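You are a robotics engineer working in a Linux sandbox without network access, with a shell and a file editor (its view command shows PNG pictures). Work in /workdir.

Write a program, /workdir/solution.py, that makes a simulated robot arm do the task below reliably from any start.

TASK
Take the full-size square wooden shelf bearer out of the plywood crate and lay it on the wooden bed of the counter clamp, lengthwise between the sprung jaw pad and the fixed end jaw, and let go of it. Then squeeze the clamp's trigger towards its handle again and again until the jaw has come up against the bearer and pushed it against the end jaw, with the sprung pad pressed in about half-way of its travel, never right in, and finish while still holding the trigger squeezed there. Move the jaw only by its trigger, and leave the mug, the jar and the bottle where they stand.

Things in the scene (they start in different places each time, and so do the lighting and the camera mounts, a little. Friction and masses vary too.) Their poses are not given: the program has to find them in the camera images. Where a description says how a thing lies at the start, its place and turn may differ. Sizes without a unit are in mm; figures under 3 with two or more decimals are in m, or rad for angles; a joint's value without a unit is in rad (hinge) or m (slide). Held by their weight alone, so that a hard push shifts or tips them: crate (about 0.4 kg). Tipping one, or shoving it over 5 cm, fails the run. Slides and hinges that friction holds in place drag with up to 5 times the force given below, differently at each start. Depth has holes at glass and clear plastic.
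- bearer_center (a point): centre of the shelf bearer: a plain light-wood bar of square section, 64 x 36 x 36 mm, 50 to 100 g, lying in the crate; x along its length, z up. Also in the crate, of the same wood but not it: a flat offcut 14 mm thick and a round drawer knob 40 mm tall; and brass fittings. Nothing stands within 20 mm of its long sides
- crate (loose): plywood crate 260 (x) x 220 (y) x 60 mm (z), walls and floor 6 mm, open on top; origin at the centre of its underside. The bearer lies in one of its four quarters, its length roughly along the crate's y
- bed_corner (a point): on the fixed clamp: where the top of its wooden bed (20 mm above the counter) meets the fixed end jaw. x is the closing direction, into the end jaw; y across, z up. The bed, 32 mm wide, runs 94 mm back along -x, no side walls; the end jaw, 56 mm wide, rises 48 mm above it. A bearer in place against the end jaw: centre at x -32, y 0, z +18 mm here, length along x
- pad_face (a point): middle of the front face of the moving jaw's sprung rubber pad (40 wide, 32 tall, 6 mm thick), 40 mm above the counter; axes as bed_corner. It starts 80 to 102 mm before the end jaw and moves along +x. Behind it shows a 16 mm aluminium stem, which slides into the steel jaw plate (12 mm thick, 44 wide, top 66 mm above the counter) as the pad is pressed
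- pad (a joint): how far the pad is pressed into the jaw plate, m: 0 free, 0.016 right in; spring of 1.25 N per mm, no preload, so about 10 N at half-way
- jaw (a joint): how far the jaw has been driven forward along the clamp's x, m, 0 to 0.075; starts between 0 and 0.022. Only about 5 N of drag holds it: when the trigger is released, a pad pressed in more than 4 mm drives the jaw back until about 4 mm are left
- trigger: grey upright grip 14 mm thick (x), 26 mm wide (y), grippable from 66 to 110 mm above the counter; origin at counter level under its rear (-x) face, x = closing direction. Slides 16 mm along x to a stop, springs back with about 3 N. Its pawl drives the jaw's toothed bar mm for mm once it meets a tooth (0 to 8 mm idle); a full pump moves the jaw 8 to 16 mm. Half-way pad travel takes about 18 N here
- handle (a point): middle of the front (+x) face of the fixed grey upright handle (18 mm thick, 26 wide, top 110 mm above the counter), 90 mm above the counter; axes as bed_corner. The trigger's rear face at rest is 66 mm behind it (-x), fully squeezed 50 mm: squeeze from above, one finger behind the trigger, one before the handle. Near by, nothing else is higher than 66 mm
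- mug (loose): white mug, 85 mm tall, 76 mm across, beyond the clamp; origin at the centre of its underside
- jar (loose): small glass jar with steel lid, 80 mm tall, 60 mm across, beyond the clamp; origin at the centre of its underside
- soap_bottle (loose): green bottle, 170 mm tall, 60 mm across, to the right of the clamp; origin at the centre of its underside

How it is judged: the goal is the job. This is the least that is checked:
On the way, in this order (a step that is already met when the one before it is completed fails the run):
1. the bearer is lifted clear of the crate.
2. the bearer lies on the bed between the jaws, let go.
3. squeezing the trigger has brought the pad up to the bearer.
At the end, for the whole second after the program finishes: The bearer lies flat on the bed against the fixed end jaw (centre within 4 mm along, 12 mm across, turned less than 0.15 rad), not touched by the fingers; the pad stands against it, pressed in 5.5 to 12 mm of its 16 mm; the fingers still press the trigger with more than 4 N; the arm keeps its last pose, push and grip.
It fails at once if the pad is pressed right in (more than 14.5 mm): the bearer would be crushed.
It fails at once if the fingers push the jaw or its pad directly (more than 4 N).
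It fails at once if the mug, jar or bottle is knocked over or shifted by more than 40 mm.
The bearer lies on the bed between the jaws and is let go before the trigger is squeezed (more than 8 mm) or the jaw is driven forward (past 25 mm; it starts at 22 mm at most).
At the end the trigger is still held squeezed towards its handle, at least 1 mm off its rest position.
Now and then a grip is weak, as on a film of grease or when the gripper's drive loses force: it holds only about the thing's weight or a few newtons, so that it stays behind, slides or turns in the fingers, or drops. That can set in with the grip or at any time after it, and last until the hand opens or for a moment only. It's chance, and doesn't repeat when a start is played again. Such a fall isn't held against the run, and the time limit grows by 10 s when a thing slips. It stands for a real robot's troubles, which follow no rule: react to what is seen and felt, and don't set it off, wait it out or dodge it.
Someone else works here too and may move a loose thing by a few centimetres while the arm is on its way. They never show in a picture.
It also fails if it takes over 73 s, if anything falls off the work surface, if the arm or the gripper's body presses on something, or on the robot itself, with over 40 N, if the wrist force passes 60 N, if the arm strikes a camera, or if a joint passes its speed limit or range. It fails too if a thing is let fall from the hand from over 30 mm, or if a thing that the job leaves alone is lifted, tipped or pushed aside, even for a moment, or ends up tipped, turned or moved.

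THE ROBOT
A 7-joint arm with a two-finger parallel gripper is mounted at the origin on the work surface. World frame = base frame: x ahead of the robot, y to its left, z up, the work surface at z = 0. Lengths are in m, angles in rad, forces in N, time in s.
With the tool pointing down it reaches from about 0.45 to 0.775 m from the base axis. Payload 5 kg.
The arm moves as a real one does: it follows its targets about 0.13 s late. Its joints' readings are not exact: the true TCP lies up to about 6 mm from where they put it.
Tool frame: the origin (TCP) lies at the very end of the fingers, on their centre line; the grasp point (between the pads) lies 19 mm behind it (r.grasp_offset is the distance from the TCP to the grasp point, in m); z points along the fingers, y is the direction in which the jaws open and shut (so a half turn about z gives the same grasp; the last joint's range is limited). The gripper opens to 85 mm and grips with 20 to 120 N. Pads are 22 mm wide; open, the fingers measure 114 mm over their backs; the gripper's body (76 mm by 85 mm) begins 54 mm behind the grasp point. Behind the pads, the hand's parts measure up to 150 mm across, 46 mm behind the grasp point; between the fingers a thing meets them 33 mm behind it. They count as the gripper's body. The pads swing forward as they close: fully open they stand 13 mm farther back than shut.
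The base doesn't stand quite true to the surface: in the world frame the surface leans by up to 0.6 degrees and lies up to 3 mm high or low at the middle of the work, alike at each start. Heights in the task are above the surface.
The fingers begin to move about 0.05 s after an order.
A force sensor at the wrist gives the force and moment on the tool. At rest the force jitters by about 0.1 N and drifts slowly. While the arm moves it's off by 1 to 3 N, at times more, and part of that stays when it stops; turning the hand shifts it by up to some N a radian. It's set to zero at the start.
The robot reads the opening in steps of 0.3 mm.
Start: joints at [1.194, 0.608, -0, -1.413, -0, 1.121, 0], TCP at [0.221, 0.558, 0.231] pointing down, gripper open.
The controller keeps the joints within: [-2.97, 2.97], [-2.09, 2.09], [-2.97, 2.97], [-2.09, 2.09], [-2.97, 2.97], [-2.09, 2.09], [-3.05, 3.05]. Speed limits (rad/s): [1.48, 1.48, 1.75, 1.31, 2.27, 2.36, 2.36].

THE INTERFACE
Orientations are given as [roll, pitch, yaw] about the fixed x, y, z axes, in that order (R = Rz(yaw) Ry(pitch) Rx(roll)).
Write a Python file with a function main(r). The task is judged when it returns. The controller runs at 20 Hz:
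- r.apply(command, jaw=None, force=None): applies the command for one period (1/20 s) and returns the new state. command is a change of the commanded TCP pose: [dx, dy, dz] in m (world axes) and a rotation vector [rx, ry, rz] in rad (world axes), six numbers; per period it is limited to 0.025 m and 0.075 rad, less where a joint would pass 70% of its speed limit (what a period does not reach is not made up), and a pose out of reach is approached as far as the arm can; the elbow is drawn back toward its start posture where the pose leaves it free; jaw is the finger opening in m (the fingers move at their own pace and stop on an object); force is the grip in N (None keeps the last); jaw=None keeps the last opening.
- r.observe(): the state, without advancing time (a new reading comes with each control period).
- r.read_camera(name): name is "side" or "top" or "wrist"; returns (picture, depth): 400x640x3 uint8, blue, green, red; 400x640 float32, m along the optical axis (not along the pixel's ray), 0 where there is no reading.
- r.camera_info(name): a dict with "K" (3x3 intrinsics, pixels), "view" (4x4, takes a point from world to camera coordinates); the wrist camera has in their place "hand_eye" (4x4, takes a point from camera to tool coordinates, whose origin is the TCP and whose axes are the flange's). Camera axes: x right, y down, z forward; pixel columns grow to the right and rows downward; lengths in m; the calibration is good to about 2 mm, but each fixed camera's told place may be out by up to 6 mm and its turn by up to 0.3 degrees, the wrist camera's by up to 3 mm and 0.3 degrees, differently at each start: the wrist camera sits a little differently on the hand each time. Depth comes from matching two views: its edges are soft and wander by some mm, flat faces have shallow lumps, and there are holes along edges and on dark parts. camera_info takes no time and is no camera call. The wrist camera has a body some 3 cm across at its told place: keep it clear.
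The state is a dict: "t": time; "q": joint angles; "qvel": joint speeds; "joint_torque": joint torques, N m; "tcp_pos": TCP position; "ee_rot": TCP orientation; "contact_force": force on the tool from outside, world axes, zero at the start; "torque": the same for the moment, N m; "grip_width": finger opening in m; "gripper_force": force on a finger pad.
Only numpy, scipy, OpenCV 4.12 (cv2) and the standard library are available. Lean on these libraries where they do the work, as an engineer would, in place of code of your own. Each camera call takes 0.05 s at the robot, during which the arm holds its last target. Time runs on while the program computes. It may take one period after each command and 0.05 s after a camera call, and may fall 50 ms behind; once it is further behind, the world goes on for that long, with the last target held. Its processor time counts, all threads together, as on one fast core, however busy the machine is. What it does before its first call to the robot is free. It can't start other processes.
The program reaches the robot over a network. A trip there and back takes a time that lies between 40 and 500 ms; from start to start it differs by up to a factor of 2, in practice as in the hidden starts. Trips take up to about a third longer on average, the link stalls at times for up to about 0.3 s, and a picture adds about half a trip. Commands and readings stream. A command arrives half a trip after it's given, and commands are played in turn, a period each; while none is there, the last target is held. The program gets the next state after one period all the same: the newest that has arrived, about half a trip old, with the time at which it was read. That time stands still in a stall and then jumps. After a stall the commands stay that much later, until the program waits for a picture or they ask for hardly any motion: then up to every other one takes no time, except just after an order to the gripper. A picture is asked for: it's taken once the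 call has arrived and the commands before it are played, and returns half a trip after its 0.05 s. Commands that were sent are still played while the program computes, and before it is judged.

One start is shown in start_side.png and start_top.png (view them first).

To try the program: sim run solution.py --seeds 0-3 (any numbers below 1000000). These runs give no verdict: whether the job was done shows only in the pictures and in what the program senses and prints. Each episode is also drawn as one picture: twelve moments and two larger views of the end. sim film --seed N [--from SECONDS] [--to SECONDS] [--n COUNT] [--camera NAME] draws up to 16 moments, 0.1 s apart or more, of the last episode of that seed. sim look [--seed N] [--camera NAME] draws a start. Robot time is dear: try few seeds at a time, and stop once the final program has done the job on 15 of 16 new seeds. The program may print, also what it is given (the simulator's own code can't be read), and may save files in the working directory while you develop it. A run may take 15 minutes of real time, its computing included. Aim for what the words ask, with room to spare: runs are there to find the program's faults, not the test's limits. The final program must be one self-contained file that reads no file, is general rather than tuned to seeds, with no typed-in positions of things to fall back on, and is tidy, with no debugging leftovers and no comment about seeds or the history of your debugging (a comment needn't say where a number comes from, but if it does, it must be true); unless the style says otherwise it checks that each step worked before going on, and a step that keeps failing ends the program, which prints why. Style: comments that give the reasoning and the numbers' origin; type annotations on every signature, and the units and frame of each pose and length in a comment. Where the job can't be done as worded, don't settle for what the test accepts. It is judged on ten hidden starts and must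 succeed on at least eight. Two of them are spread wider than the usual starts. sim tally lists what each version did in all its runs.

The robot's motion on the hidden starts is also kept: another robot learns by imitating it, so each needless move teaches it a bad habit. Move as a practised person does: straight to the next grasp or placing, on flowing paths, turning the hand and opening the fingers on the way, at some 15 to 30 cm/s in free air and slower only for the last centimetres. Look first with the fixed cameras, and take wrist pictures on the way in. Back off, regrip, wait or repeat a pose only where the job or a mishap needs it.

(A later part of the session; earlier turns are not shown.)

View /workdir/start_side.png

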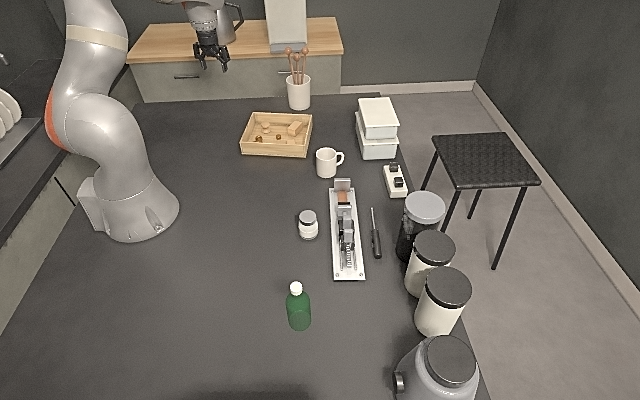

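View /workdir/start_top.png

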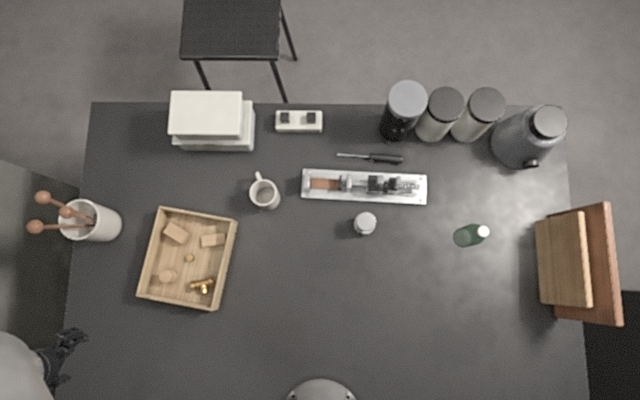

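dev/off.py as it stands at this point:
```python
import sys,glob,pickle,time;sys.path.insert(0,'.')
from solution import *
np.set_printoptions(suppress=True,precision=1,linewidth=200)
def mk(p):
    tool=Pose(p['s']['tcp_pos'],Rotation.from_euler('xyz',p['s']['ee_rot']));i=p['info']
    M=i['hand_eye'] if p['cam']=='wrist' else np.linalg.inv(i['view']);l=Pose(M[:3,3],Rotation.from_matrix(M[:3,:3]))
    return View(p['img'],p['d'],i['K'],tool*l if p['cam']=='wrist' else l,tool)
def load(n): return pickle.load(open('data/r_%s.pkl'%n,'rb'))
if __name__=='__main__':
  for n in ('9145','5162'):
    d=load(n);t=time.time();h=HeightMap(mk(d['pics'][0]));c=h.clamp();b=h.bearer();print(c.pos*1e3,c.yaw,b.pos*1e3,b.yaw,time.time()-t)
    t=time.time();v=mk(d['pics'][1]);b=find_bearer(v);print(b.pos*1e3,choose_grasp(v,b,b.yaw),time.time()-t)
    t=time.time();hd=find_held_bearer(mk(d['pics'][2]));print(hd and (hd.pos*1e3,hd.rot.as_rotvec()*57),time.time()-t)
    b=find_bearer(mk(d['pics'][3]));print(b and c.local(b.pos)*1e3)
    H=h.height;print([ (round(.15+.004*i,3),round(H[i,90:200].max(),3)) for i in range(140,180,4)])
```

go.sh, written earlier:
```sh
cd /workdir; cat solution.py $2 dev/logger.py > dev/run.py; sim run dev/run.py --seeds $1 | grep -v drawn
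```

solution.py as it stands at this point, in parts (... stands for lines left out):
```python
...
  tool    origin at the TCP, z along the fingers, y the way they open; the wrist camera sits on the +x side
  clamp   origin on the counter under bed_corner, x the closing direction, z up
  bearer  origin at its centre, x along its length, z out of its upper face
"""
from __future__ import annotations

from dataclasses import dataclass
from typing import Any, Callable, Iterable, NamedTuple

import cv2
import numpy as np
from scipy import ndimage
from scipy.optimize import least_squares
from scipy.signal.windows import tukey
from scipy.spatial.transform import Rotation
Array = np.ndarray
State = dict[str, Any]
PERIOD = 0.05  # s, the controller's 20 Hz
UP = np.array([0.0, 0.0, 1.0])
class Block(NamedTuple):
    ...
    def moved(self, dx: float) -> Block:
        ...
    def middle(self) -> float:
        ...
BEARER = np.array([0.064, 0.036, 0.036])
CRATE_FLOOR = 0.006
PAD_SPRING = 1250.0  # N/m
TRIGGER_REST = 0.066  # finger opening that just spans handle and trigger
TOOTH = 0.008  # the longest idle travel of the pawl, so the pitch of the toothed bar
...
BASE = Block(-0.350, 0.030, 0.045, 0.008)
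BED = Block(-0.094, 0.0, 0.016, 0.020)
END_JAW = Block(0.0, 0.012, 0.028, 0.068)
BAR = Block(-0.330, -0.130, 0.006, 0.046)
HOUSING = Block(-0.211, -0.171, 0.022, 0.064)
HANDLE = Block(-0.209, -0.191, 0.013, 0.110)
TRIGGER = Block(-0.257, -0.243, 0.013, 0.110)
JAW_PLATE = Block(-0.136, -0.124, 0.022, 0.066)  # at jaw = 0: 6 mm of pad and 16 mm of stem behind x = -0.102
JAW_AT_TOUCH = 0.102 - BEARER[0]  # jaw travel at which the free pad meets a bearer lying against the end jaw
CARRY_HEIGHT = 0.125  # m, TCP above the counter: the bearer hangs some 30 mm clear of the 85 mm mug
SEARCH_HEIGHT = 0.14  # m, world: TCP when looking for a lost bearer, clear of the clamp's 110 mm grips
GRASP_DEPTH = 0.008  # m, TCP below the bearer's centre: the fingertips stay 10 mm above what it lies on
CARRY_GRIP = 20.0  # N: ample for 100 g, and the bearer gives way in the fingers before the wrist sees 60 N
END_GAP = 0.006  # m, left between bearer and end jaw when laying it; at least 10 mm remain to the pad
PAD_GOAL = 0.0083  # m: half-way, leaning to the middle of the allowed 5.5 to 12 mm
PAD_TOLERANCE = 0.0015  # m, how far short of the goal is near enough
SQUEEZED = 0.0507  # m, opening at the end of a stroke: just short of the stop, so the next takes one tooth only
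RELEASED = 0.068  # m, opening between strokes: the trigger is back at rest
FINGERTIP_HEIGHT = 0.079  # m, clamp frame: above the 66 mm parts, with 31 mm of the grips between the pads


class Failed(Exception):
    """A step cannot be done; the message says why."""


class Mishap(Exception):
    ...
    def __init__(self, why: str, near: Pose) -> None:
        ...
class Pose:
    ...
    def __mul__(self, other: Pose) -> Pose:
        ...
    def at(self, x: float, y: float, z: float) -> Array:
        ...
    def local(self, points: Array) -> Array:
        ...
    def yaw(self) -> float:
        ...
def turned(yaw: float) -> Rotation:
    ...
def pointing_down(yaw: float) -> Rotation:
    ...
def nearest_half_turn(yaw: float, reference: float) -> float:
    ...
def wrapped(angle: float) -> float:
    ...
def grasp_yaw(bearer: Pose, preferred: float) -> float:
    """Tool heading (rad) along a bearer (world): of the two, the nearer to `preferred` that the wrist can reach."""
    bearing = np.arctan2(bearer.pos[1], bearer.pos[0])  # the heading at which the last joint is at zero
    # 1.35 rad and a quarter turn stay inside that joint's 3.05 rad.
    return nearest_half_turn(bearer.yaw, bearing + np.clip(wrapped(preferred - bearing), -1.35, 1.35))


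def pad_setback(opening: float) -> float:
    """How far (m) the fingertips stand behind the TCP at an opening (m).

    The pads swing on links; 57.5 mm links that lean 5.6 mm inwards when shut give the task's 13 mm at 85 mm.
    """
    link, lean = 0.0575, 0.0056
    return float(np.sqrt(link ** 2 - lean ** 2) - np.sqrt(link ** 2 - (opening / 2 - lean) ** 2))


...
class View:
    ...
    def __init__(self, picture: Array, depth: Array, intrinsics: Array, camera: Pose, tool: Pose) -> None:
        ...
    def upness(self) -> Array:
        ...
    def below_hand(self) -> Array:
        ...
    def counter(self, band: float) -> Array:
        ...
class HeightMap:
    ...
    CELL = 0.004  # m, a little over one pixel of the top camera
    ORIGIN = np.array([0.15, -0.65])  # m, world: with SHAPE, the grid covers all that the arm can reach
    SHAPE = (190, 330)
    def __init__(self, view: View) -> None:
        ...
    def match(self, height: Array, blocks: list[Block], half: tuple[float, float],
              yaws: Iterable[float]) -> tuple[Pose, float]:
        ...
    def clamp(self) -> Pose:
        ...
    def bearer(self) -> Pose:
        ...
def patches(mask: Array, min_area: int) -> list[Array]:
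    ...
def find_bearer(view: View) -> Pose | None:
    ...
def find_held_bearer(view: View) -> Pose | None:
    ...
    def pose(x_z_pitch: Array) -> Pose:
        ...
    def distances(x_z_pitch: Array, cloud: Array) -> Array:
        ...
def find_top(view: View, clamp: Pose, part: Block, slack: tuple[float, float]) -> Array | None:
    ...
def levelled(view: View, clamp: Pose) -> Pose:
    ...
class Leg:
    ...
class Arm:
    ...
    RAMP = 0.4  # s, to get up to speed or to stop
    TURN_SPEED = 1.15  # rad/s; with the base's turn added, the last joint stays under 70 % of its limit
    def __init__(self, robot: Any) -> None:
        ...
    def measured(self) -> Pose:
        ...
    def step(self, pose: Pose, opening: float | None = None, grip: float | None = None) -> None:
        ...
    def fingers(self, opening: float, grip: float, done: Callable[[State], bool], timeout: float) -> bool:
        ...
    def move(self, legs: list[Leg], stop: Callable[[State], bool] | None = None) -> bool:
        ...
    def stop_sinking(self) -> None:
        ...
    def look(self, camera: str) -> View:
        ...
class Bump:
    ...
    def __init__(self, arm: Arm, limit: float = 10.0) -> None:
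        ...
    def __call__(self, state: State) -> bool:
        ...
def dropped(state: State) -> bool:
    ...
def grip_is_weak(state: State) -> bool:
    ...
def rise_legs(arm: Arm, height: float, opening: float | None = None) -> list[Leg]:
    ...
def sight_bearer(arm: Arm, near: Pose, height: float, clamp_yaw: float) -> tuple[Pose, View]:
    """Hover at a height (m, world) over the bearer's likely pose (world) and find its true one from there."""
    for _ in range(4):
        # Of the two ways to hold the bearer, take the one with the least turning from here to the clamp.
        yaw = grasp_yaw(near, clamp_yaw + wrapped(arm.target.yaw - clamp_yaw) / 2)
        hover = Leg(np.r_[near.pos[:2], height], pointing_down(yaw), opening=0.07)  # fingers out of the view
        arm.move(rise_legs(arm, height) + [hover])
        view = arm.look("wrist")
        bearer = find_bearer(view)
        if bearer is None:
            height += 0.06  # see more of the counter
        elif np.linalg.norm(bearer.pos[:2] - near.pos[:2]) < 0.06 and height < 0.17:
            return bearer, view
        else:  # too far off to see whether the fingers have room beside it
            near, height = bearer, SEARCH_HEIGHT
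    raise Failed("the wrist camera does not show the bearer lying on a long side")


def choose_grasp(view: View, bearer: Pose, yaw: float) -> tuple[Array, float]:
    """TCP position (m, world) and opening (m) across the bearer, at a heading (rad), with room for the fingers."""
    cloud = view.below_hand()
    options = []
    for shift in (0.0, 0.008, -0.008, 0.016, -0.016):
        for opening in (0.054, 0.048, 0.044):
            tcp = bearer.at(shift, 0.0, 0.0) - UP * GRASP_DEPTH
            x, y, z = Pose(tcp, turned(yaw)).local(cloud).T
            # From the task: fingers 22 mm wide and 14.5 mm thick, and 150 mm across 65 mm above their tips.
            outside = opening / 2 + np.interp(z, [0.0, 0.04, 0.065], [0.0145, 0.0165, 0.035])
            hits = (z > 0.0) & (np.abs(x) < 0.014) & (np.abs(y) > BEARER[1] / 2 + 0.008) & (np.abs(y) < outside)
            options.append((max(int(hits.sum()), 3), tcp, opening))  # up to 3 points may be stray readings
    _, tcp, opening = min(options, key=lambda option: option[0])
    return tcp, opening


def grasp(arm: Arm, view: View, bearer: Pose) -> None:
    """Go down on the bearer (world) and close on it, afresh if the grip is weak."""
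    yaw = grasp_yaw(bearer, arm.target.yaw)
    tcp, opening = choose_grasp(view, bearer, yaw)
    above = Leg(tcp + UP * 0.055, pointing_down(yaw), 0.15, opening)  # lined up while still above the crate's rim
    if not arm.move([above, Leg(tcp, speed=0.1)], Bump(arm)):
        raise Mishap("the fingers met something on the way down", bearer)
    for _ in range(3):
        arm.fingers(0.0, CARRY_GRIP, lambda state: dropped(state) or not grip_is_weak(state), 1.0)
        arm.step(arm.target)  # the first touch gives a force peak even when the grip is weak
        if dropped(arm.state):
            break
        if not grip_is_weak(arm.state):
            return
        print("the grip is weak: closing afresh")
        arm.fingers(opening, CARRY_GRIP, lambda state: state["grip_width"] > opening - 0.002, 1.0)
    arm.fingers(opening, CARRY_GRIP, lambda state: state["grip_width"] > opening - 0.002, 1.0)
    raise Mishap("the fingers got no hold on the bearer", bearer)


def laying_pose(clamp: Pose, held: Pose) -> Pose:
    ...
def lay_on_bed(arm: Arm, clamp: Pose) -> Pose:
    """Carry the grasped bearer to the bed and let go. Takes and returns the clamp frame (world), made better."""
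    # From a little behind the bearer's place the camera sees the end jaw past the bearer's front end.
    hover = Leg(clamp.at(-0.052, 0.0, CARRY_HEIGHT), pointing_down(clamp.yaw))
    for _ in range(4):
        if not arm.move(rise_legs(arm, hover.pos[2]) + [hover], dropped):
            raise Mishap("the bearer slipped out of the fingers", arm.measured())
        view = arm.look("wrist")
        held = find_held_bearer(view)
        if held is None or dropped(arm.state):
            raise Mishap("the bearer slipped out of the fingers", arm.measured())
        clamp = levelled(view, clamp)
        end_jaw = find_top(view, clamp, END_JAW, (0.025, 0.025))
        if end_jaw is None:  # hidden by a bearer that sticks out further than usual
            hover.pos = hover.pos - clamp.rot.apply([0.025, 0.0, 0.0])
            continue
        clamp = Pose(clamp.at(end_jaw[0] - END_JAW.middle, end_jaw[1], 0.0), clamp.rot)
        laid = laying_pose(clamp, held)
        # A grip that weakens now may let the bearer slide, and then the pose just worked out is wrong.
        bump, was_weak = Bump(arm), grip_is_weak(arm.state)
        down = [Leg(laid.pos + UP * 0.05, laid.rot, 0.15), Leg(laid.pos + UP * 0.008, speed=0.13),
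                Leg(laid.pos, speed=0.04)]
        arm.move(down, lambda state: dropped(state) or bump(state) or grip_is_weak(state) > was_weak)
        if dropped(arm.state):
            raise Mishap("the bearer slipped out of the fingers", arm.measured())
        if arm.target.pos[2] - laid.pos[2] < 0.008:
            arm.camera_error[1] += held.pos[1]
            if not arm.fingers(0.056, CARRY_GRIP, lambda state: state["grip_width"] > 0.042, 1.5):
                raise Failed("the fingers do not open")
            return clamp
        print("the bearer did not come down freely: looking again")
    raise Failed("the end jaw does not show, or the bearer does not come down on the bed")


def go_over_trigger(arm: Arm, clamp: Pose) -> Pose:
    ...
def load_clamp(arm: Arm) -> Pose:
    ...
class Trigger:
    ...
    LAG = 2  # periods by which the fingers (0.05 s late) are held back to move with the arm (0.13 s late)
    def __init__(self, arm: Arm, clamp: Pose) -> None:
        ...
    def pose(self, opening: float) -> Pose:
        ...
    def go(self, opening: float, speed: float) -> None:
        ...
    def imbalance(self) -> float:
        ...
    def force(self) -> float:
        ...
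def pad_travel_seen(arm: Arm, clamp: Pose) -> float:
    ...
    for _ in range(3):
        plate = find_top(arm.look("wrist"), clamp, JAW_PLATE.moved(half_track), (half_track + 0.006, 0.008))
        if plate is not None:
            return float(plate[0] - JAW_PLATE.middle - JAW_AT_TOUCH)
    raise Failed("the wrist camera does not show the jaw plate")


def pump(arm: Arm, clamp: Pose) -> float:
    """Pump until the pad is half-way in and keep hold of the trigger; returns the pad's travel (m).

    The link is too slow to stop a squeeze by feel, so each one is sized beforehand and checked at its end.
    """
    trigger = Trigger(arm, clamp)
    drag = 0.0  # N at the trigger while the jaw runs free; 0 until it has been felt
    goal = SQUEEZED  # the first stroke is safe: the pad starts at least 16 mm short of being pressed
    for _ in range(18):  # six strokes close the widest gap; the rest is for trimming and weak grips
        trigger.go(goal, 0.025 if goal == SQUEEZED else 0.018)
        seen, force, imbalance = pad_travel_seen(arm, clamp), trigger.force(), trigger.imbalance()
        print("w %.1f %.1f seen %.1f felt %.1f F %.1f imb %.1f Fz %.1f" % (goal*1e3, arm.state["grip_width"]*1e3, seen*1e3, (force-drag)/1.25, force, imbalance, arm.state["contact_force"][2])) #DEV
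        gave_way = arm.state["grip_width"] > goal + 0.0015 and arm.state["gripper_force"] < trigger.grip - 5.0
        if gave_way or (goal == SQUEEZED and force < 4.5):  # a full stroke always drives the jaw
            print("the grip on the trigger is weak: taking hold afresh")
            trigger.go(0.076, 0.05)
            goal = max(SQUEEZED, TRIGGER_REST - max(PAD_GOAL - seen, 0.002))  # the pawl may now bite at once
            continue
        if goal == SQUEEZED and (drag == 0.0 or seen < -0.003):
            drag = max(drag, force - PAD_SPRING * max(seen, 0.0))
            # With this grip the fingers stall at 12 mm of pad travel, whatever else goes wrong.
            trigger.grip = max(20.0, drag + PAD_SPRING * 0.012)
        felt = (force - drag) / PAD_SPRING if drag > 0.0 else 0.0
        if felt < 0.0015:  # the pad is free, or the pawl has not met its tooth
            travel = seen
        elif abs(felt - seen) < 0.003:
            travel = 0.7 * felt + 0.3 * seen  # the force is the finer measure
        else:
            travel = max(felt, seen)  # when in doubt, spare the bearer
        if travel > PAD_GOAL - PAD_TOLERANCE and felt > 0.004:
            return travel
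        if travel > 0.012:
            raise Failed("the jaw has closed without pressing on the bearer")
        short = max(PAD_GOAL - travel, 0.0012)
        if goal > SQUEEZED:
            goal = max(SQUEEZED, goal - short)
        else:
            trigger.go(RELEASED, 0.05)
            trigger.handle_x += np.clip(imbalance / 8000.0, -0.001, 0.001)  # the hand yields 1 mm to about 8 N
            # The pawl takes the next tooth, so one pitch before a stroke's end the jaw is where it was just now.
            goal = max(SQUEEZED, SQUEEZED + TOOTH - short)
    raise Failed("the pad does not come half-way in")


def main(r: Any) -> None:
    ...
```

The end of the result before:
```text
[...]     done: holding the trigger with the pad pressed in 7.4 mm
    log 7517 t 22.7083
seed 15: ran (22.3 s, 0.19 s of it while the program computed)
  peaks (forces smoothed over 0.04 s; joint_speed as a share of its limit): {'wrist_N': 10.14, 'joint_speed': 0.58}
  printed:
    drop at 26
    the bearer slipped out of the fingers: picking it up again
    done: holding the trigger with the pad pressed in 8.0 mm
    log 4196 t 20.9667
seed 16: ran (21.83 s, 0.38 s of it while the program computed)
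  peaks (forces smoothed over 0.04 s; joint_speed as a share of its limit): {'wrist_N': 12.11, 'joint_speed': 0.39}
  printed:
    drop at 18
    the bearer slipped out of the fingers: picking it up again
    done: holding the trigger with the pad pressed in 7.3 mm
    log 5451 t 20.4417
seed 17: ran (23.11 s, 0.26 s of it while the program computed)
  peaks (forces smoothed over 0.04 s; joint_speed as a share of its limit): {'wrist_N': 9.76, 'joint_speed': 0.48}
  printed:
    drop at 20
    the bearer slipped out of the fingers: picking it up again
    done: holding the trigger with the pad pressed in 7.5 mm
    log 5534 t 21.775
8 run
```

```bash
cd /workdir; sim film --seed 10 --from 5 --to 9.1 --n 12 --camera wrist; sim film --seed 12 --from 5 --to 7.05 --n 12 --camera wrist; sim film --seed 14 --from 4 --to 13 --n 16 --camera wrist; ls -t pics data| head -30
```

View /workdir/pics/film_20_4.png

```text
picture: /workdir/pics/part_0_10.png
picture: /workdir/pics/part_1_12.png
picture: /workdir/pics/part_2_14.png
pics:
part_2_14.png
part_1_12.png
part_0_10.png
film_28_17.png
film_28_16.png
film_28_15.png
film_28_14.png
film_28_13.png
film_28_12.png
film_28_11.png
film_28_10.png
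film_20_7.png
film_20_6.png
film_20_5.png
film_20_4.png
film_20_3.png
film_20_2.png
film_20_1.png
film_20_0.png
a.png
film_12_3.png
film_12_2.png
film_12_1.png
film_12_0.png
film_8_1.png
film_8_0.png
film_6_1.png
film_6_0.png
b.png
```

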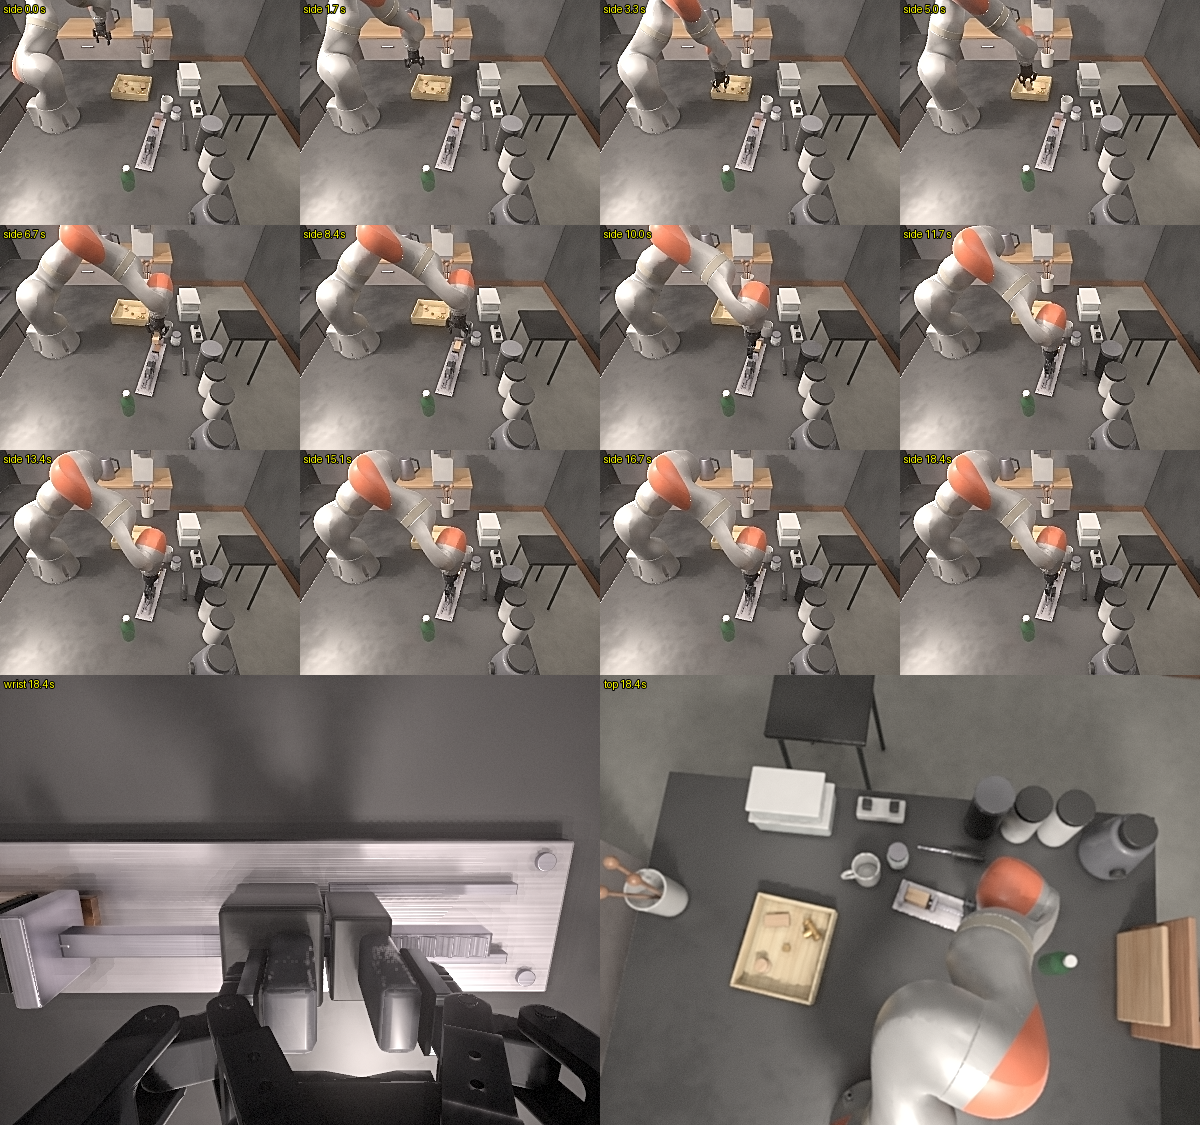

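View /workdir/pics/part_0_10.png

View /workdir/pics/part_1_12.png

View /workdir/pics/part_2_14.png

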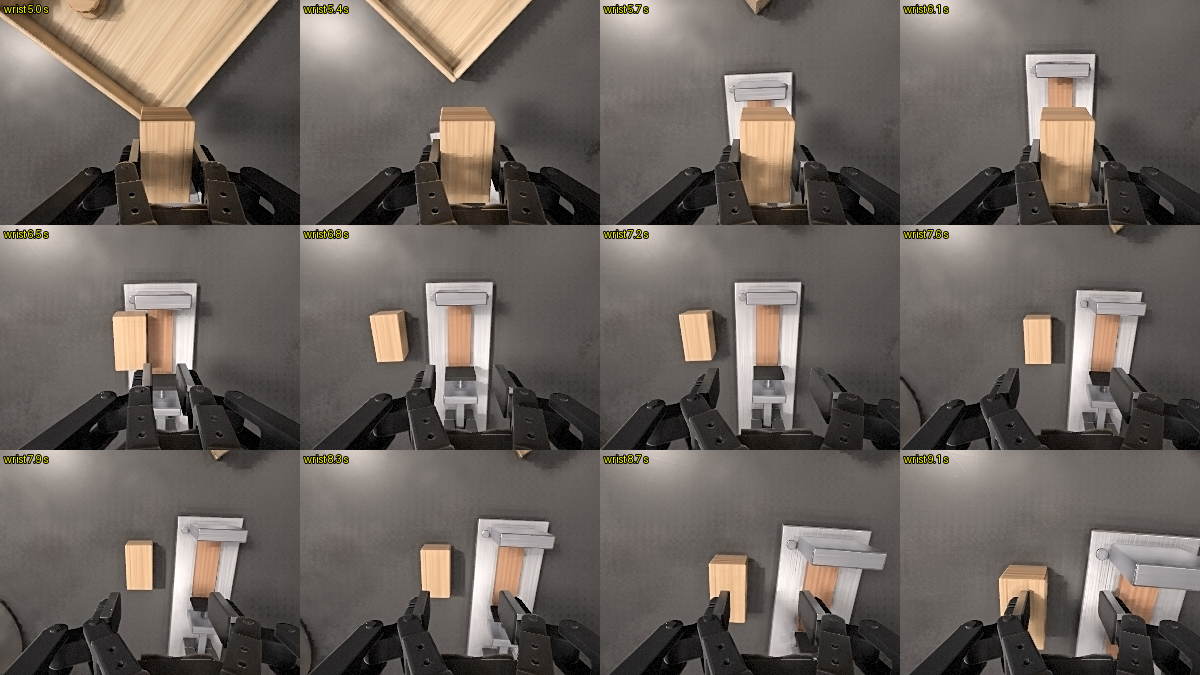

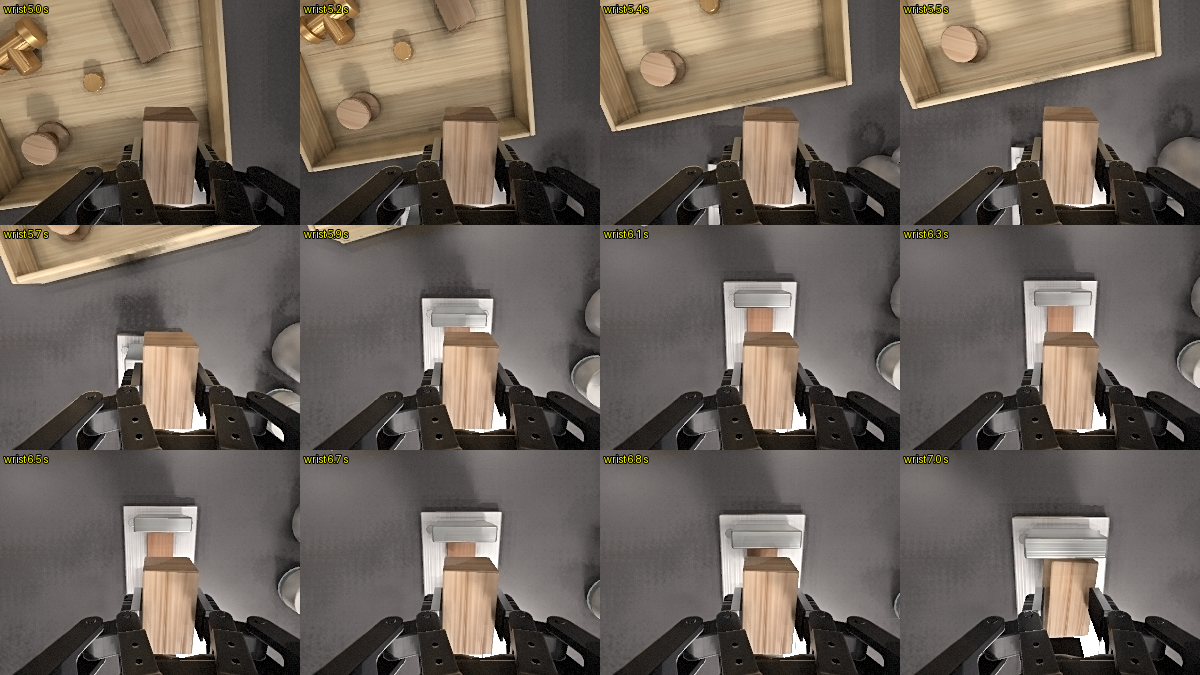

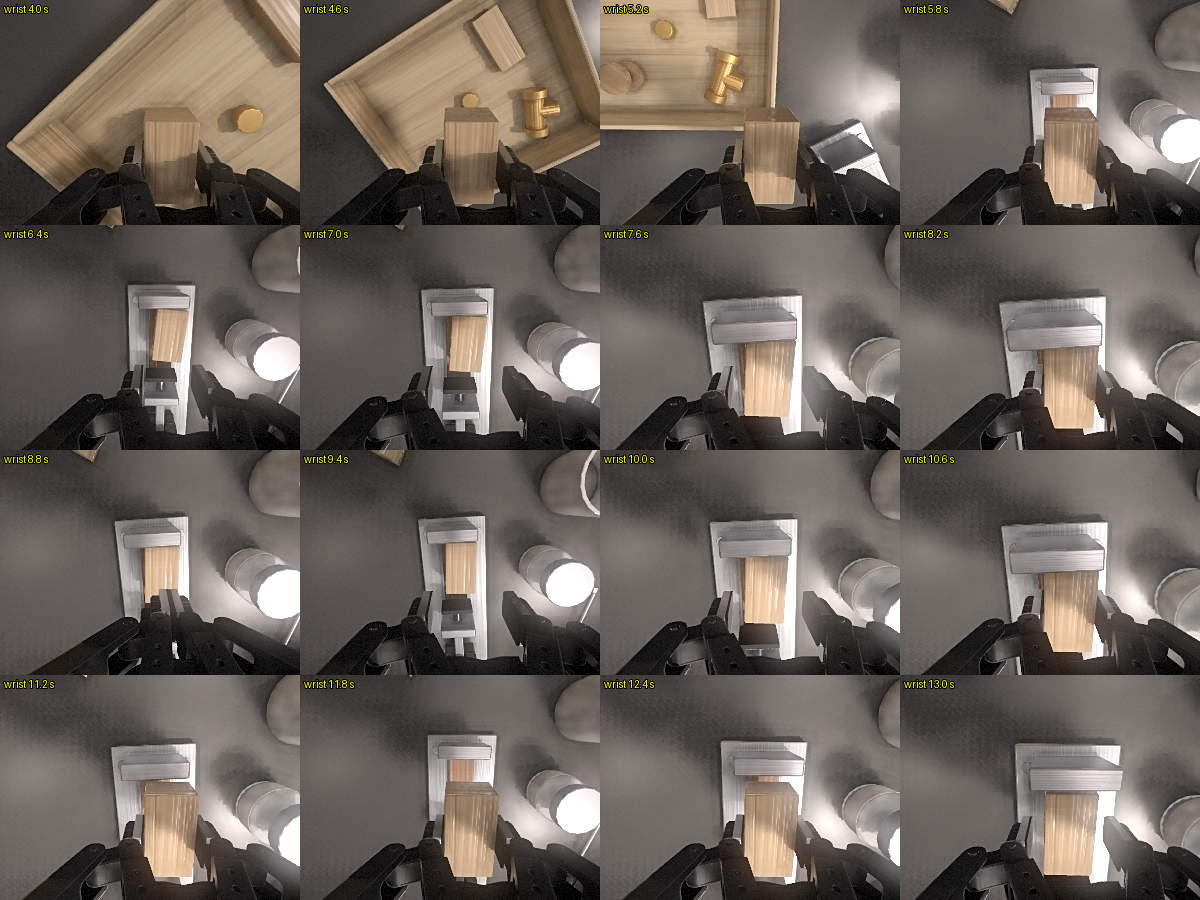

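```bash
cd /workdir; python3 - <<'E'
s=open('solution.py').read()
def rep(a,b):
    global s
    assert s.count(a)==1,a
    s=s.replace(a,b)
rep('''def pad_setback(''','''def reaching_down(place: Array, yaw: float) -> Rotation:
    """Tool axes over a place (m, world) at a heading (rad): straight down, or leaning where that is out of reach.

    A dropped bearer may lie too near the base or too far out. The wrist is 0.30 m behind the TCP, and the
    elbow's limit keeps it at least 0.41 m from the base axis.
    """
    radius = np.hypot(place[0], place[1])
    lean = (radius - np.clip(radius, 0.43, 0.775)) / 0.30
    if abs(lean) > 0.25:  # rad; leaning more, the lower fingertip would meet the counter
        raise Failed("the bearer lies out of reach")
    return Rotation.from_rotvec(lean * np.cross([place[0], place[1], 0.0], UP) / radius) * pointing_down(yaw)


def pad_setback(''')
rep("hover = Leg(np.r_[near.pos[:2], height], pointing_down(yaw), opening=0.07)  # fingers out of the view","hover = Leg(np.r_[near.pos[:2], height], reaching_down(near.pos, yaw), opening=0.07)  # a clear view")
rep('''    above = Leg(tcp + UP * 0.055, pointing_down(yaw), 0.15, opening)  # lined up while still above the crate's rim
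''','''    above = Leg(tcp + UP * 0.055, reaching_down(tcp, yaw), 0.15, opening)  # lined up above the crate's rim
''')
a=s.index("            hits = (z > 0.0)");b=s.index("def grasp(arm")
s=s[:a]+'''            beside = (z > 0.0) & (np.abs(x) < 0.014) & (np.abs(y) > BEARER[1] / 2 + 0.008)
            grazed = np.count_nonzero(beside & (np.abs(y) < outside))
            under_tips = np.count_nonzero(beside & (np.abs(y) < opening / 2 + 0.010))
            if under_tips < 10:
                options.append((max(grazed, 3), tcp, opening))  # up to 3 points may be stray readings
    if not options:
        raise Failed("there is no room for the fingers beside the bearer")
    _, tcp, opening = min(options, key=lambda option: option[0])  # of equals, the most central and widest
    return tcp, opening


'''+s[b:]
rep("Leg(laid.pos + UP * 0.008, speed=0.13)","Leg(laid.pos + UP * 0.008, speed=0.11)")
open('solution.py','w').write(s)
E
cat > dev/t6.py <<'E'
import sys,os;sys.path.insert(0,'dev')
from off import *
print(reaching_down(np.array([.4,0,0]),0.).apply(UP)*100, reaching_down(np.array([0,.8,0]),0.).apply(UP)*100)
for f in sorted(glob.glob('data/r_*.pkl'),key=os.path.getmtime)[-16:]:
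    d=pickle.load(open(f,'rb'));P=d['pics'];h=HeightMap(mk(P[0]));c=h.clamp();b0=h.bearer();v=mk(P[1]);b=find_bearer(v);t,o=choose_grasp(v,b,b.yaw)
    hd=find_held_bearer(mk(P[2]));v=mk(P[-1]);L=levelled(v,c).local(v.points);q=patches(v.valid&(abs(L[...,2]-.066)<.004)&(L[...,0]>-.12)&(abs(L[...,1])<.04),200)[0]
    print(f[7:-4],'r %.2f'%np.hypot(*b.pos[:2]),'moved',(b.pos-b0.pos)*1e3,'dyaw %.0f'%np.degrees(nearest_half_turn(b.yaw,b0.yaw)-b0.yaw),o,(t-b.pos)*1e3,'held',hd and hd.pos*1e3,'clamp',c.pos[:2]*1e3,'%.0f'%np.degrees(c.yaw),'umin',np.nonzero(q)[1].min(),'q7 %.1f'%max(abs(s['q'][6]) for s in d['log']))
E
python3 dev/t6.py
```

```text
[-10.   -0.  -99.5] [  0.    8.3 -99.7]
9145 r 0.47 moved [-2.  -9.   3.4] dyaw 7 0.054 [ 0.  0. -8.] held [-0.7  0.7 -8.7] clamp [491.4  95.4] 74 umin 42 q7 1.1
350 r 0.55 moved [ 1.9 -0.  -0.6] dyaw -0 0.054 [ 0.  0. -8.] held [ 0.4 -0.2 -7.8] clamp [577.6 -54.2] 93 umin 47 q7 2.2
5162 r 0.59 moved [  9.3 -17.1   2.9] dyaw 7 0.054 [ 0.  0. -8.] held [ 1.5 -2.3 -8.1] clamp [587.3  -2.8] 104 umin 42 q7 1.9
1689 r 0.59 moved [-2.5 -6.7 -2.1] dyaw 4 0.054 [ 0.  0. -8.] held [ 0.4 -0.1 -7.8] clamp [634.   29.9] 77 umin 35 q7 2.3
4940 r 0.45 moved [ 5.  -2.1 -0.3] dyaw 4 0.054 [ 0.  0. -8.] held [-0.2 -0.3 -6. ] clamp [619.4 -18.4] 76 umin 44 q7 1.6
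2512 r 0.62 moved [ 4.8 -3.4 11. ] dyaw -2 0.054 [ 0.  0. -8.] held [-0.4  0.6 -7.9] clamp [451.9 -50.6] 85 umin 34 q7 1.6
3476 r 0.52 moved [ 4.3 -3.4  8.6] dyaw 0 0.048 [ 0.  0. -8.] held [ 0.1 -1.1 -7.9] clamp [569.8 -56.4] 80 umin 43 q7 1.6
9478 r 0.55 moved [-0.2 -3.8 12.4] dyaw 14 0.054 [ 0.  0. -8.] held [ 0.3  0.5 -8. ] clamp [637.3  17.3] 84 umin 34 q7 2.0
4896 r 0.56 moved [ 0.2 -7.3  2.1] dyaw 8 0.054 [ 0.  0. -8.] held None clamp [661.6  24.2] 82 umin 47 q7 2.0
3599 r 0.54 moved [11.9 -4.   0.8] dyaw 1 0.054 [ 0.  0. -8.] held None clamp [451.4 -75.5] 75 umin 47 q7 1.6
4196 r 0.56 moved [ 7.4 -1.4 -0.6] dyaw -0 0.054 [ 0.  0. -8.] held None clamp [643.4  68.5] 75 umin 37 q7 1.2
7517 r 0.43 moved [ 9.8 -7.  -2.2] dyaw 1 0.054 [ 0.  0. -8.] held [-4.4  1.  -0.8] clamp [559.4   6.2] 103 umin 49 q7 1.9
5451 r 0.51 moved [ 3.3 -0.6  5.6] dyaw 8 0.054 [ 0.  0. -8.] held None clamp [539.9  77.4] 85 umin 46 q7 2.0
5534 r 0.63 moved [ 10.1 -10.4  -5.2] dyaw -0 0.054 [ 0.  0. -8.] held None clamp [635.9 -34.6] 85 umin 44 q7 1.6
```

```bash
cd /workdir; sed 's/LO,HI/29,30/' dev/drop.py > dev/d1.py; bash dev/go.sh 10 dev/d1.py | grep -v '^    w '
sed 's/LO,HI/2,14/' dev/drop.py > dev/d1.py; bash dev/go.sh 20-23 dev/d1.py | grep -v '^    w '
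cat > dev/d2.py <<'E'


_m0=main
class _Weak:
    def __init__(s,r):
        s.r=r;s.n=0;s.prev=1;s.on=False;s.when=int(np.random.default_rng().integers(1,4));s.mode=int(np.random.default_rng().integers(2));print('weak in stroke',s.when,s.mode)
    def __getattr__(s,a): return getattr(s.r,a)
    def apply(s,c,jaw=None,force=None):
        if jaw is not None and s.r.observe()['t']>9.5:
            th=.064 if s.mode else .0525
            if s.prev>th>=jaw:
                s.n+=1; s.on=s.n==s.when
            s.prev=jaw
            if jaw>.066: s.on=False
            if s.on: jaw=max(jaw,.063)
        return s.r.apply(c,jaw=jaw,force=force)
def main(r): _m0(_Weak(r))
E
bash dev/go.sh 0 dev/d2.py;bash dev/go.sh 6 dev/d2.py; bash dev/go.sh 24 dev/d2.py
```

```text
seed 10: ran (23.67 s, 0.18 s of it while the program computed)
  peaks (forces smoothed over 0.04 s; joint_speed as a share of its limit): {'wrist_N': 15.86, 'joint_speed': 0.55}
  printed:
    drop at 29
    the bearer did not come down freely: looking again
    the bearer slipped out of the fingers: picking it up again
    done: holding the trigger with the pad pressed in 7.7 mm
    log 7344 t 22.3333
1 run
seed 20: ran (21.73 s, 0.19 s of it while the program computed)
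  peaks (forces smoothed over 0.04 s; joint_speed as a share of its limit): {'wrist_N': 13.92, 'joint_speed': 0.41}
  printed:
    drop at 6
    the bearer slipped out of the fingers: picking it up again
    done: holding the trigger with the pad pressed in 7.4 mm
    log 6574 t 20.4083
seed 21: ran (20.67 s, 0.18 s of it while the program computed)
  peaks (forces smoothed over 0.04 s; joint_speed as a share of its limit): {'wrist_N': 17.28, 'joint_speed': 0.49}
  printed:
    drop at 8
    the bearer slipped out of the fingers: picking it up again
    done: holding the trigger with the pad pressed in 8.1 mm
    log 3049 t 19.3333
seed 22: stopped at 10.09 s: the force at the wrist passed 60 N (10.09 s, 0.25 s of it while the program computed)
  peaks (forces smoothed over 0.04 s; joint_speed as a share of its limit): {'wrist_N': 67.14, 'joint_speed': 0.43}
  printed:
    drop at 12
    the bearer slipped out of the fingers: picking it up again
seed 23: ran (22.28 s, 0.18 s of it while the program computed)
  peaks (forces smoothed over 0.04 s; joint_speed as a share of its limit): {'wrist_N': 14.21, 'joint_speed': 0.49}
  printed:
    drop at 4
    the bearer slipped out of the fingers: picking it up again
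    done: holding the trigger with the pad pressed in 7.6 mm
    log 9740 t 20.9
4 run
seed 0: ran (14.94 s, 0.23 s of it while the program computed)
  peaks (forces smoothed over 0.04 s; joint_speed as a share of its limit): {'wrist_N': 16.38, 'joint_speed': 0.55}
  printed:
    weak in stroke 3 0
    w 50.7 51.0 seen -7.2 felt 12.0 F 15.0 imb -1.3 Fz 11.0
    w 50.7 51.3 seen 8.5 felt 7.5 F 24.4 imb -2.6 Fz 13.1
    done: holding the trigger with the pad pressed in 7.8 mm
    log 9145 t 13.6083
1 run
seed 6: ran (19.1 s, 0.19 s of it while the program computed)
  peaks (forces smoothed over 0.04 s; joint_speed as a share of its limit): {'wrist_N': 13.15, 'joint_speed': 0.48}
  printed:
    weak in stroke 2 0
    w 50.7 51.0 seen -8.5 felt 12.4 F 15.5 imb 2.1 Fz 10.4
    w 50.7 62.9 seen -2.1 felt -10.0 F 2.9 imb -3.1 Fz -2.9
    the grip on the trigger is weak: taking hold afresh
    w 55.6 55.9 seen 2.9 felt 2.8 F 19.0 imb -2.2 Fz 5.4
    w 50.7 51.0 seen 7.5 felt 7.5 F 24.8 imb -3.2 Fz 4.7
    done: holding the trigger with the pad pressed in 7.5 mm
    log 2512 t 17.7583
1 run
seed 24: ran (20.11 s, 0.27 s of it while the program computed)
  peaks (forces smoothed over 0.04 s; joint_speed as a share of its limit): {'wrist_N': 17.48, 'joint_speed': 0.54}
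  printed:
    weak in stroke 3 0
    w 50.7 51.0 seen -15.0 felt 11.1 F 13.8 imb 2.7 Fz 8.0
    w 50.7 51.0 seen -6.9 felt 0.0 F 13.8 imb -0.9 Fz 5.9
    w 50.7 62.9 seen -1.0 felt -8.9 F 2.8 imb -2.7 Fz -2.6
    the grip on the trigger is weak: taking hold afresh
    w 56.7 57.0 seen 2.9 felt 1.8 F 16.1 imb -0.2 Fz 4.1
    w 50.7 51.0 seen 8.8 felt 7.6 F 23.3 imb -1.3 Fz 3.5
    done: holding the trigger with the pad pressed in 8.0 mm
    log 3999 t 18.7667
1 run
```

```bash
cd /workdir; sim film --seed 22 --from 5 --to 10.1 --n 16 --camera wrist
```

View /workdir/pics/part_3_22.png

```text
picture: /workdir/pics/part_3_22.png
```

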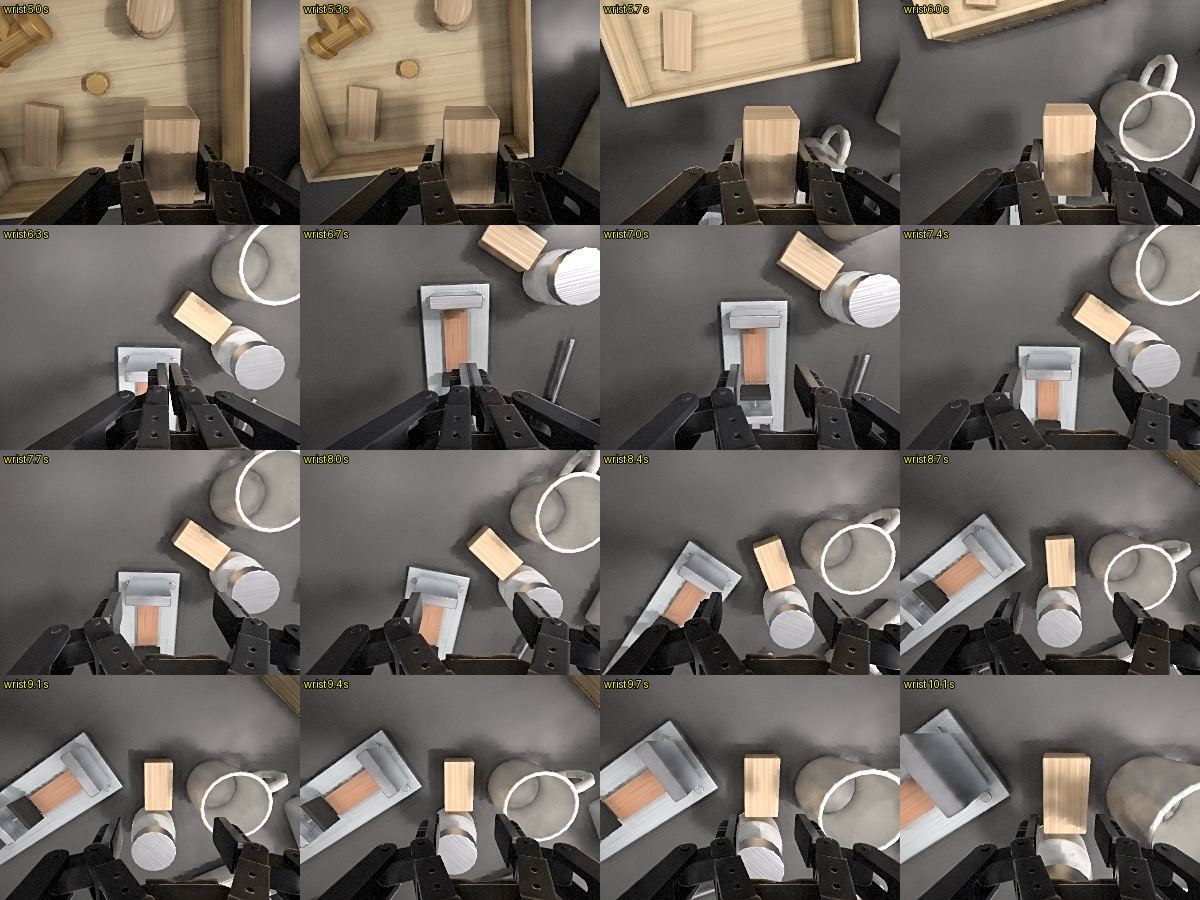

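```bash
cd /workdir; python3 - <<'E'
s=open('solution.py').read()
def rep(a,b):
    global s
    assert s.count(a)==1,a
    s=s.replace(a,b)
a=s.index("def choose_grasp(");b=s.index("def grasp(arm")
s=s[:a]+'''def choose_grasp(view: View, bearer: Pose, yaw: float) -> tuple[Array, float]:
    """TCP position (m, world) and opening (m) across the bearer, at a heading (rad), with room for the hand."""
    cloud = view.below_hand()
    cloud = cloud[np.linalg.norm(cloud[:, :2] - bearer.pos[:2], axis=1) < 0.1]
    options = []
    for depth, shift, opening in product((GRASP_DEPTH, 0.0, -0.005), (0.0, 0.008, -0.008, 0.016, -0.016),
                                         (0.054, 0.048, 0.044)):
        tcp = bearer.at(shift, 0.0, 0.0) - UP * depth
        local = Pose(tcp, turned(yaw)).local(cloud)
        x, y, z = np.abs(local[:, 0]), np.abs(local[:, 1]), local[:, 2]
        # The hand's sizes from the task, with some 3 mm to spare: pads 22 mm wide, fingers 14.5 mm thick,
        # a body of 76 x 85 mm with the palm 52 mm above the TCP, knuckles 150 mm across 65 mm above it.
        beside = (z > 0.0) & (x < 0.014) & (y > BEARER[1] / 2 + 0.008)  # past the bearer's own soft edge
        struck = ((beside & (y < opening / 2 + 0.010)) | ((z > 0.051) & (x < 0.042) & (y < 0.046))
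                  | ((z > 0.060) & (x < 0.022) & (y < 0.078)))
        grazed = beside & (y < opening / 2 + 0.0175)
        if np.count_nonzero(struck) < 10:
            options.append((max(np.count_nonzero(grazed), 3), tcp, opening))  # a few points may be stray readings
    if not options:
        raise Failed("there is no room for the hand around the bearer")
    _, tcp, opening = min(options, key=lambda option: option[0])  # of equals, the deepest, most central, widest
    return tcp, opening


'''+s[b:]
rep("from typing import","from itertools import product\nfrom typing import")
a=s.index("SQUEEZED = 0.0507");b=s.index("FINGERTIP_HEIGHT =")
s=s[:a]+'''# Finger openings (m) at the trigger. A pumping stroke is 14 mm, clearly less than two pitches, so the pawl takes
# exactly one tooth each time and the jaw's advance is known beforehand. Only the last stroke may go deeper.
RELEASED = 0.0655
SQUEEZED = 0.0515
DEEPEST = 0.0504  # just short of the trigger's stop
'''+s[b:]
rep('''        trigger.go(goal, 0.025 if goal == SQUEEZED else 0.018)
''','''        trigger.go(goal, 0.025 if goal == SQUEEZED else 0.018)  # gentler where the pad is to be pressed
''')
rep('''        if gave_way or (goal == SQUEEZED and force < 4.5):  # a full stroke always drives the jaw
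''','''        if gave_way or (goal <= SQUEEZED and force < 4.5):  # a full stroke drives the jaw, which takes over 3 N
''')
rep('''            goal = max(SQUEEZED, TRIGGER_REST - max(PAD_GOAL - seen, 0.002))  # the pawl may now bite at once
''','''            goal = stroke_end(TRIGGER_REST - max(PAD_GOAL - seen, 0.002))  # the pawl may now bite at once
''')
rep("if goal == SQUEEZED and (drag == 0.0","if goal <= SQUEEZED and (drag == 0.0")
a=s.index("        if goal > SQUEEZED:\n");b=s.index('    raise Failed("the pad does not come')
s=s[:a]+'''        if stroke_end(goal - short) < goal:
            goal = stroke_end(goal - short)
        else:
            trigger.go(RELEASED, 0.05)
            trigger.handle_x += np.clip(imbalance / 8000.0, -0.001, 0.001)  # the hand yields 1 mm to about 8 N
            # The pawl takes the next tooth, so one pitch before this opening the jaw will be where it is now.
            # After a deeper stroke it may take two and bite at once.
            goal = stroke_end((goal + TOOTH if goal >= SQUEEZED else TRIGGER_REST) - short)
'''+s[b:]
rep('''def pump(arm''','''def stroke_end(needed: float) -> float:
    """The opening (m) to squeeze to when `needed` (m) would bring the pad to its goal."""
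    return max(needed, DEEPEST) if needed > DEEPEST - PAD_TOLERANCE / 2 else SQUEEZED


def pump(arm''')
open('solution.py','w').write(s)
E
python3 dev/t6.py | cut -c1-90
sed 's/LO,HI/12,13/' dev/drop.py > dev/d1.py; bash dev/go.sh 22 dev/d1.py
cat > dev/d3.py <<'E'

PAD_GOAL=0.0165
E
bash dev/go.sh 0 dev/d3.py | head -12; bash dev/go.sh 30-32
```

```text
[-10.   -0.  -99.5] [  0.    8.3 -99.7]
4940 r 0.45 moved [ 5.  -2.1 -0.3] dyaw 4 0.054 [ 0.  0. -8.] held [-0.2 -0.3 -6. ] clamp 
3476 r 0.52 moved [ 4.3 -3.4  8.6] dyaw 0 0.048 [ 0.  0. -8.] held [ 0.1 -1.1 -7.9] clamp 
9478 r 0.55 moved [-0.2 -3.8 12.4] dyaw 14 0.054 [ 0.  0. -8.] held [ 0.3  0.5 -8. ] clamp
4896 r 0.56 moved [ 0.2 -7.3  2.1] dyaw 8 0.054 [ 0.  0. -8.] held None clamp [661.6  24.2
3599 r 0.54 moved [11.9 -4.   0.8] dyaw 1 0.054 [ 0.  0. -8.] held None clamp [451.4 -75.5
4196 r 0.56 moved [ 7.4 -1.4 -0.6] dyaw -0 0.054 [ 0.  0. -8.] held None clamp [643.4  68.
7517 r 0.43 moved [ 9.8 -7.  -2.2] dyaw 1 0.054 [ 0.  0. -8.] held [-4.4  1.  -0.8] clamp 
5451 r 0.51 moved [ 3.3 -0.6  5.6] dyaw 8 0.054 [ 0.  0. -8.] held None clamp [539.9  77.4
5534 r 0.63 moved [ 10.1 -10.4  -5.2] dyaw -0 0.054 [ 0.  0. -8.] held None clamp [635.9 -
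7344 r 0.58 moved [ 0.4 -2.1 -5.4] dyaw 7 0.054 [ 0.  0. -8.] held [-1.2 -2.1 -8.4] clamp 
3049 r 0.51 moved [  0.3 -14.1  -5.3] dyaw 10 0.054 [ 0.  0. -8.] held None clamp [451.4 -
6574 r 0.62 moved [ 5.1 -0.2 -2.1] dyaw 0 0.054 [ 0.  0. -8.] held None clamp [451.  -94.2
9740 r 0.45 moved [ 0.1  0.8 -2.2] dyaw 3 0.054 [ 0.  0. -8.] held None clamp [626.1 -51.1
9145 r 0.47 moved [-2.2 -8.8  3.4] dyaw 7 0.054 [ 0.  0. -8.] held [-0.5  0.8 -8.8] clamp 
2512 r 0.62 moved [ 4.5 -3.4 11. ] dyaw -3 0.054 [ 0.  0. -8.] held [-0.2  0.5 -7.9] clamp
3999 r 0.53 moved [13.7 -9.2  6.5] dyaw 6 0.044 [ 0.  0. -8.] held [-2.1 -2.5 -8.2] clamp 
seed 22: ran (10.47 s, 0.28 s of it while the program computed)
  peaks (forces smoothed over 0.04 s; joint_speed as a share of its limit): {'wrist_N': 5.38, 'joint_speed': 0.42}
  printed:
    drop at 12
    the bearer slipped out of the fingers: picking it up again
    stopped: there is no room for the hand around the bearer
    log 2624 t 9.125
1 run
seed 0: ran (17.58 s, 0.3 s of it while the program computed)
  peaks (forces smoothed over 0.04 s; joint_speed as a share of its limit): {'wrist_N': 18.02, 'joint_speed': 0.55}
  printed:
    w 51.5 51.8 seen -7.9 felt 12.1 F 15.2 imb 0.4 Fz 10.6
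    w 51.5 51.8 seen 0.4 felt 0.1 F 15.3 imb 0.2 Fz 14.2
    w 51.5 51.8 seen 8.1 felt 6.8 F 23.7 imb -3.0 Fz 11.6
    w 50.4 51.8 seen 15.7 felt 14.5 F 33.3 imb -4.7 Fz 2.5
    stopped: the jaw has closed without pressing on the bearer
    log 9145 t 16.2417
1 run
seed 30: ran (16.86 s, 0.23 s of it while the program computed)
  peaks (forces smoothed over 0.04 s; joint_speed as a share of its limit): {'wrist_N': 14.16, 'joint_speed': 0.38}
  printed:
    w 51.5 51.6 seen -10.0 felt 9.2 F 11.5 imb -3.8 Fz 3.6
    w 51.5 51.8 seen -2.1 felt 0.2 F 11.7 imb 1.2 Fz 10.1
    w 51.5 51.8 seen 5.6 felt 7.0 F 20.3 imb -1.8 Fz 8.9
    w 50.4 50.8 seen 6.6 felt 8.2 F 21.7 imb -2.3 Fz 8.7
    done: holding the trigger with the pad pressed in 7.7 mm
    log 1584 t 15.525
seed 31: ran (18.57 s, 0.23 s of it while the program computed)
  peaks (forces smoothed over 0.04 s; joint_speed as a share of its limit): {'wrist_N': 13.41, 'joint_speed': 0.48}
  printed:
    w 51.5 51.8 seen -16.1 felt 12.2 F 15.3 imb 6.6 Fz 9.5
    w 51.5 51.8 seen -7.9 felt -0.1 F 15.2 imb -0.9 Fz 6.5
    w 51.5 51.8 seen -0.0 felt 0.2 F 15.5 imb -0.3 Fz 6.7
    w 51.2 51.6 seen 8.2 felt 7.2 F 24.3 imb -1.9 Fz 4.6
    done: holding the trigger with the pad pressed in 7.5 mm
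    log 3910 t 17.2417
seed 32: ran (18.87 s, 0.16 s of it while the program computed)
  peaks (forces smoothed over 0.04 s; joint_speed as a share of its limit): {'wrist_N': 18.29, 'joint_speed': 0.64}
  printed:
    w 51.5 51.8 seen -17.8 felt 12.2 F 15.2 imb -5.7 Fz 6.6
    w 51.5 51.8 seen -10.1 felt 0.0 F 15.3 imb 1.7 Fz 11.0
    w 51.5 51.8 seen -2.2 felt 0.2 F 15.5 imb -1.2 Fz 10.2
    w 51.5 51.8 seen 5.1 felt 6.8 F 23.7 imb -1.1 Fz 9.9
    w 57.5 58.0 seen 7.2 felt 8.4 F 25.8 imb -0.2 Fz 8.6
    done: holding the trigger with the pad pressed in 8.1 mm
    log 6347 t 17.5417
3 run
```

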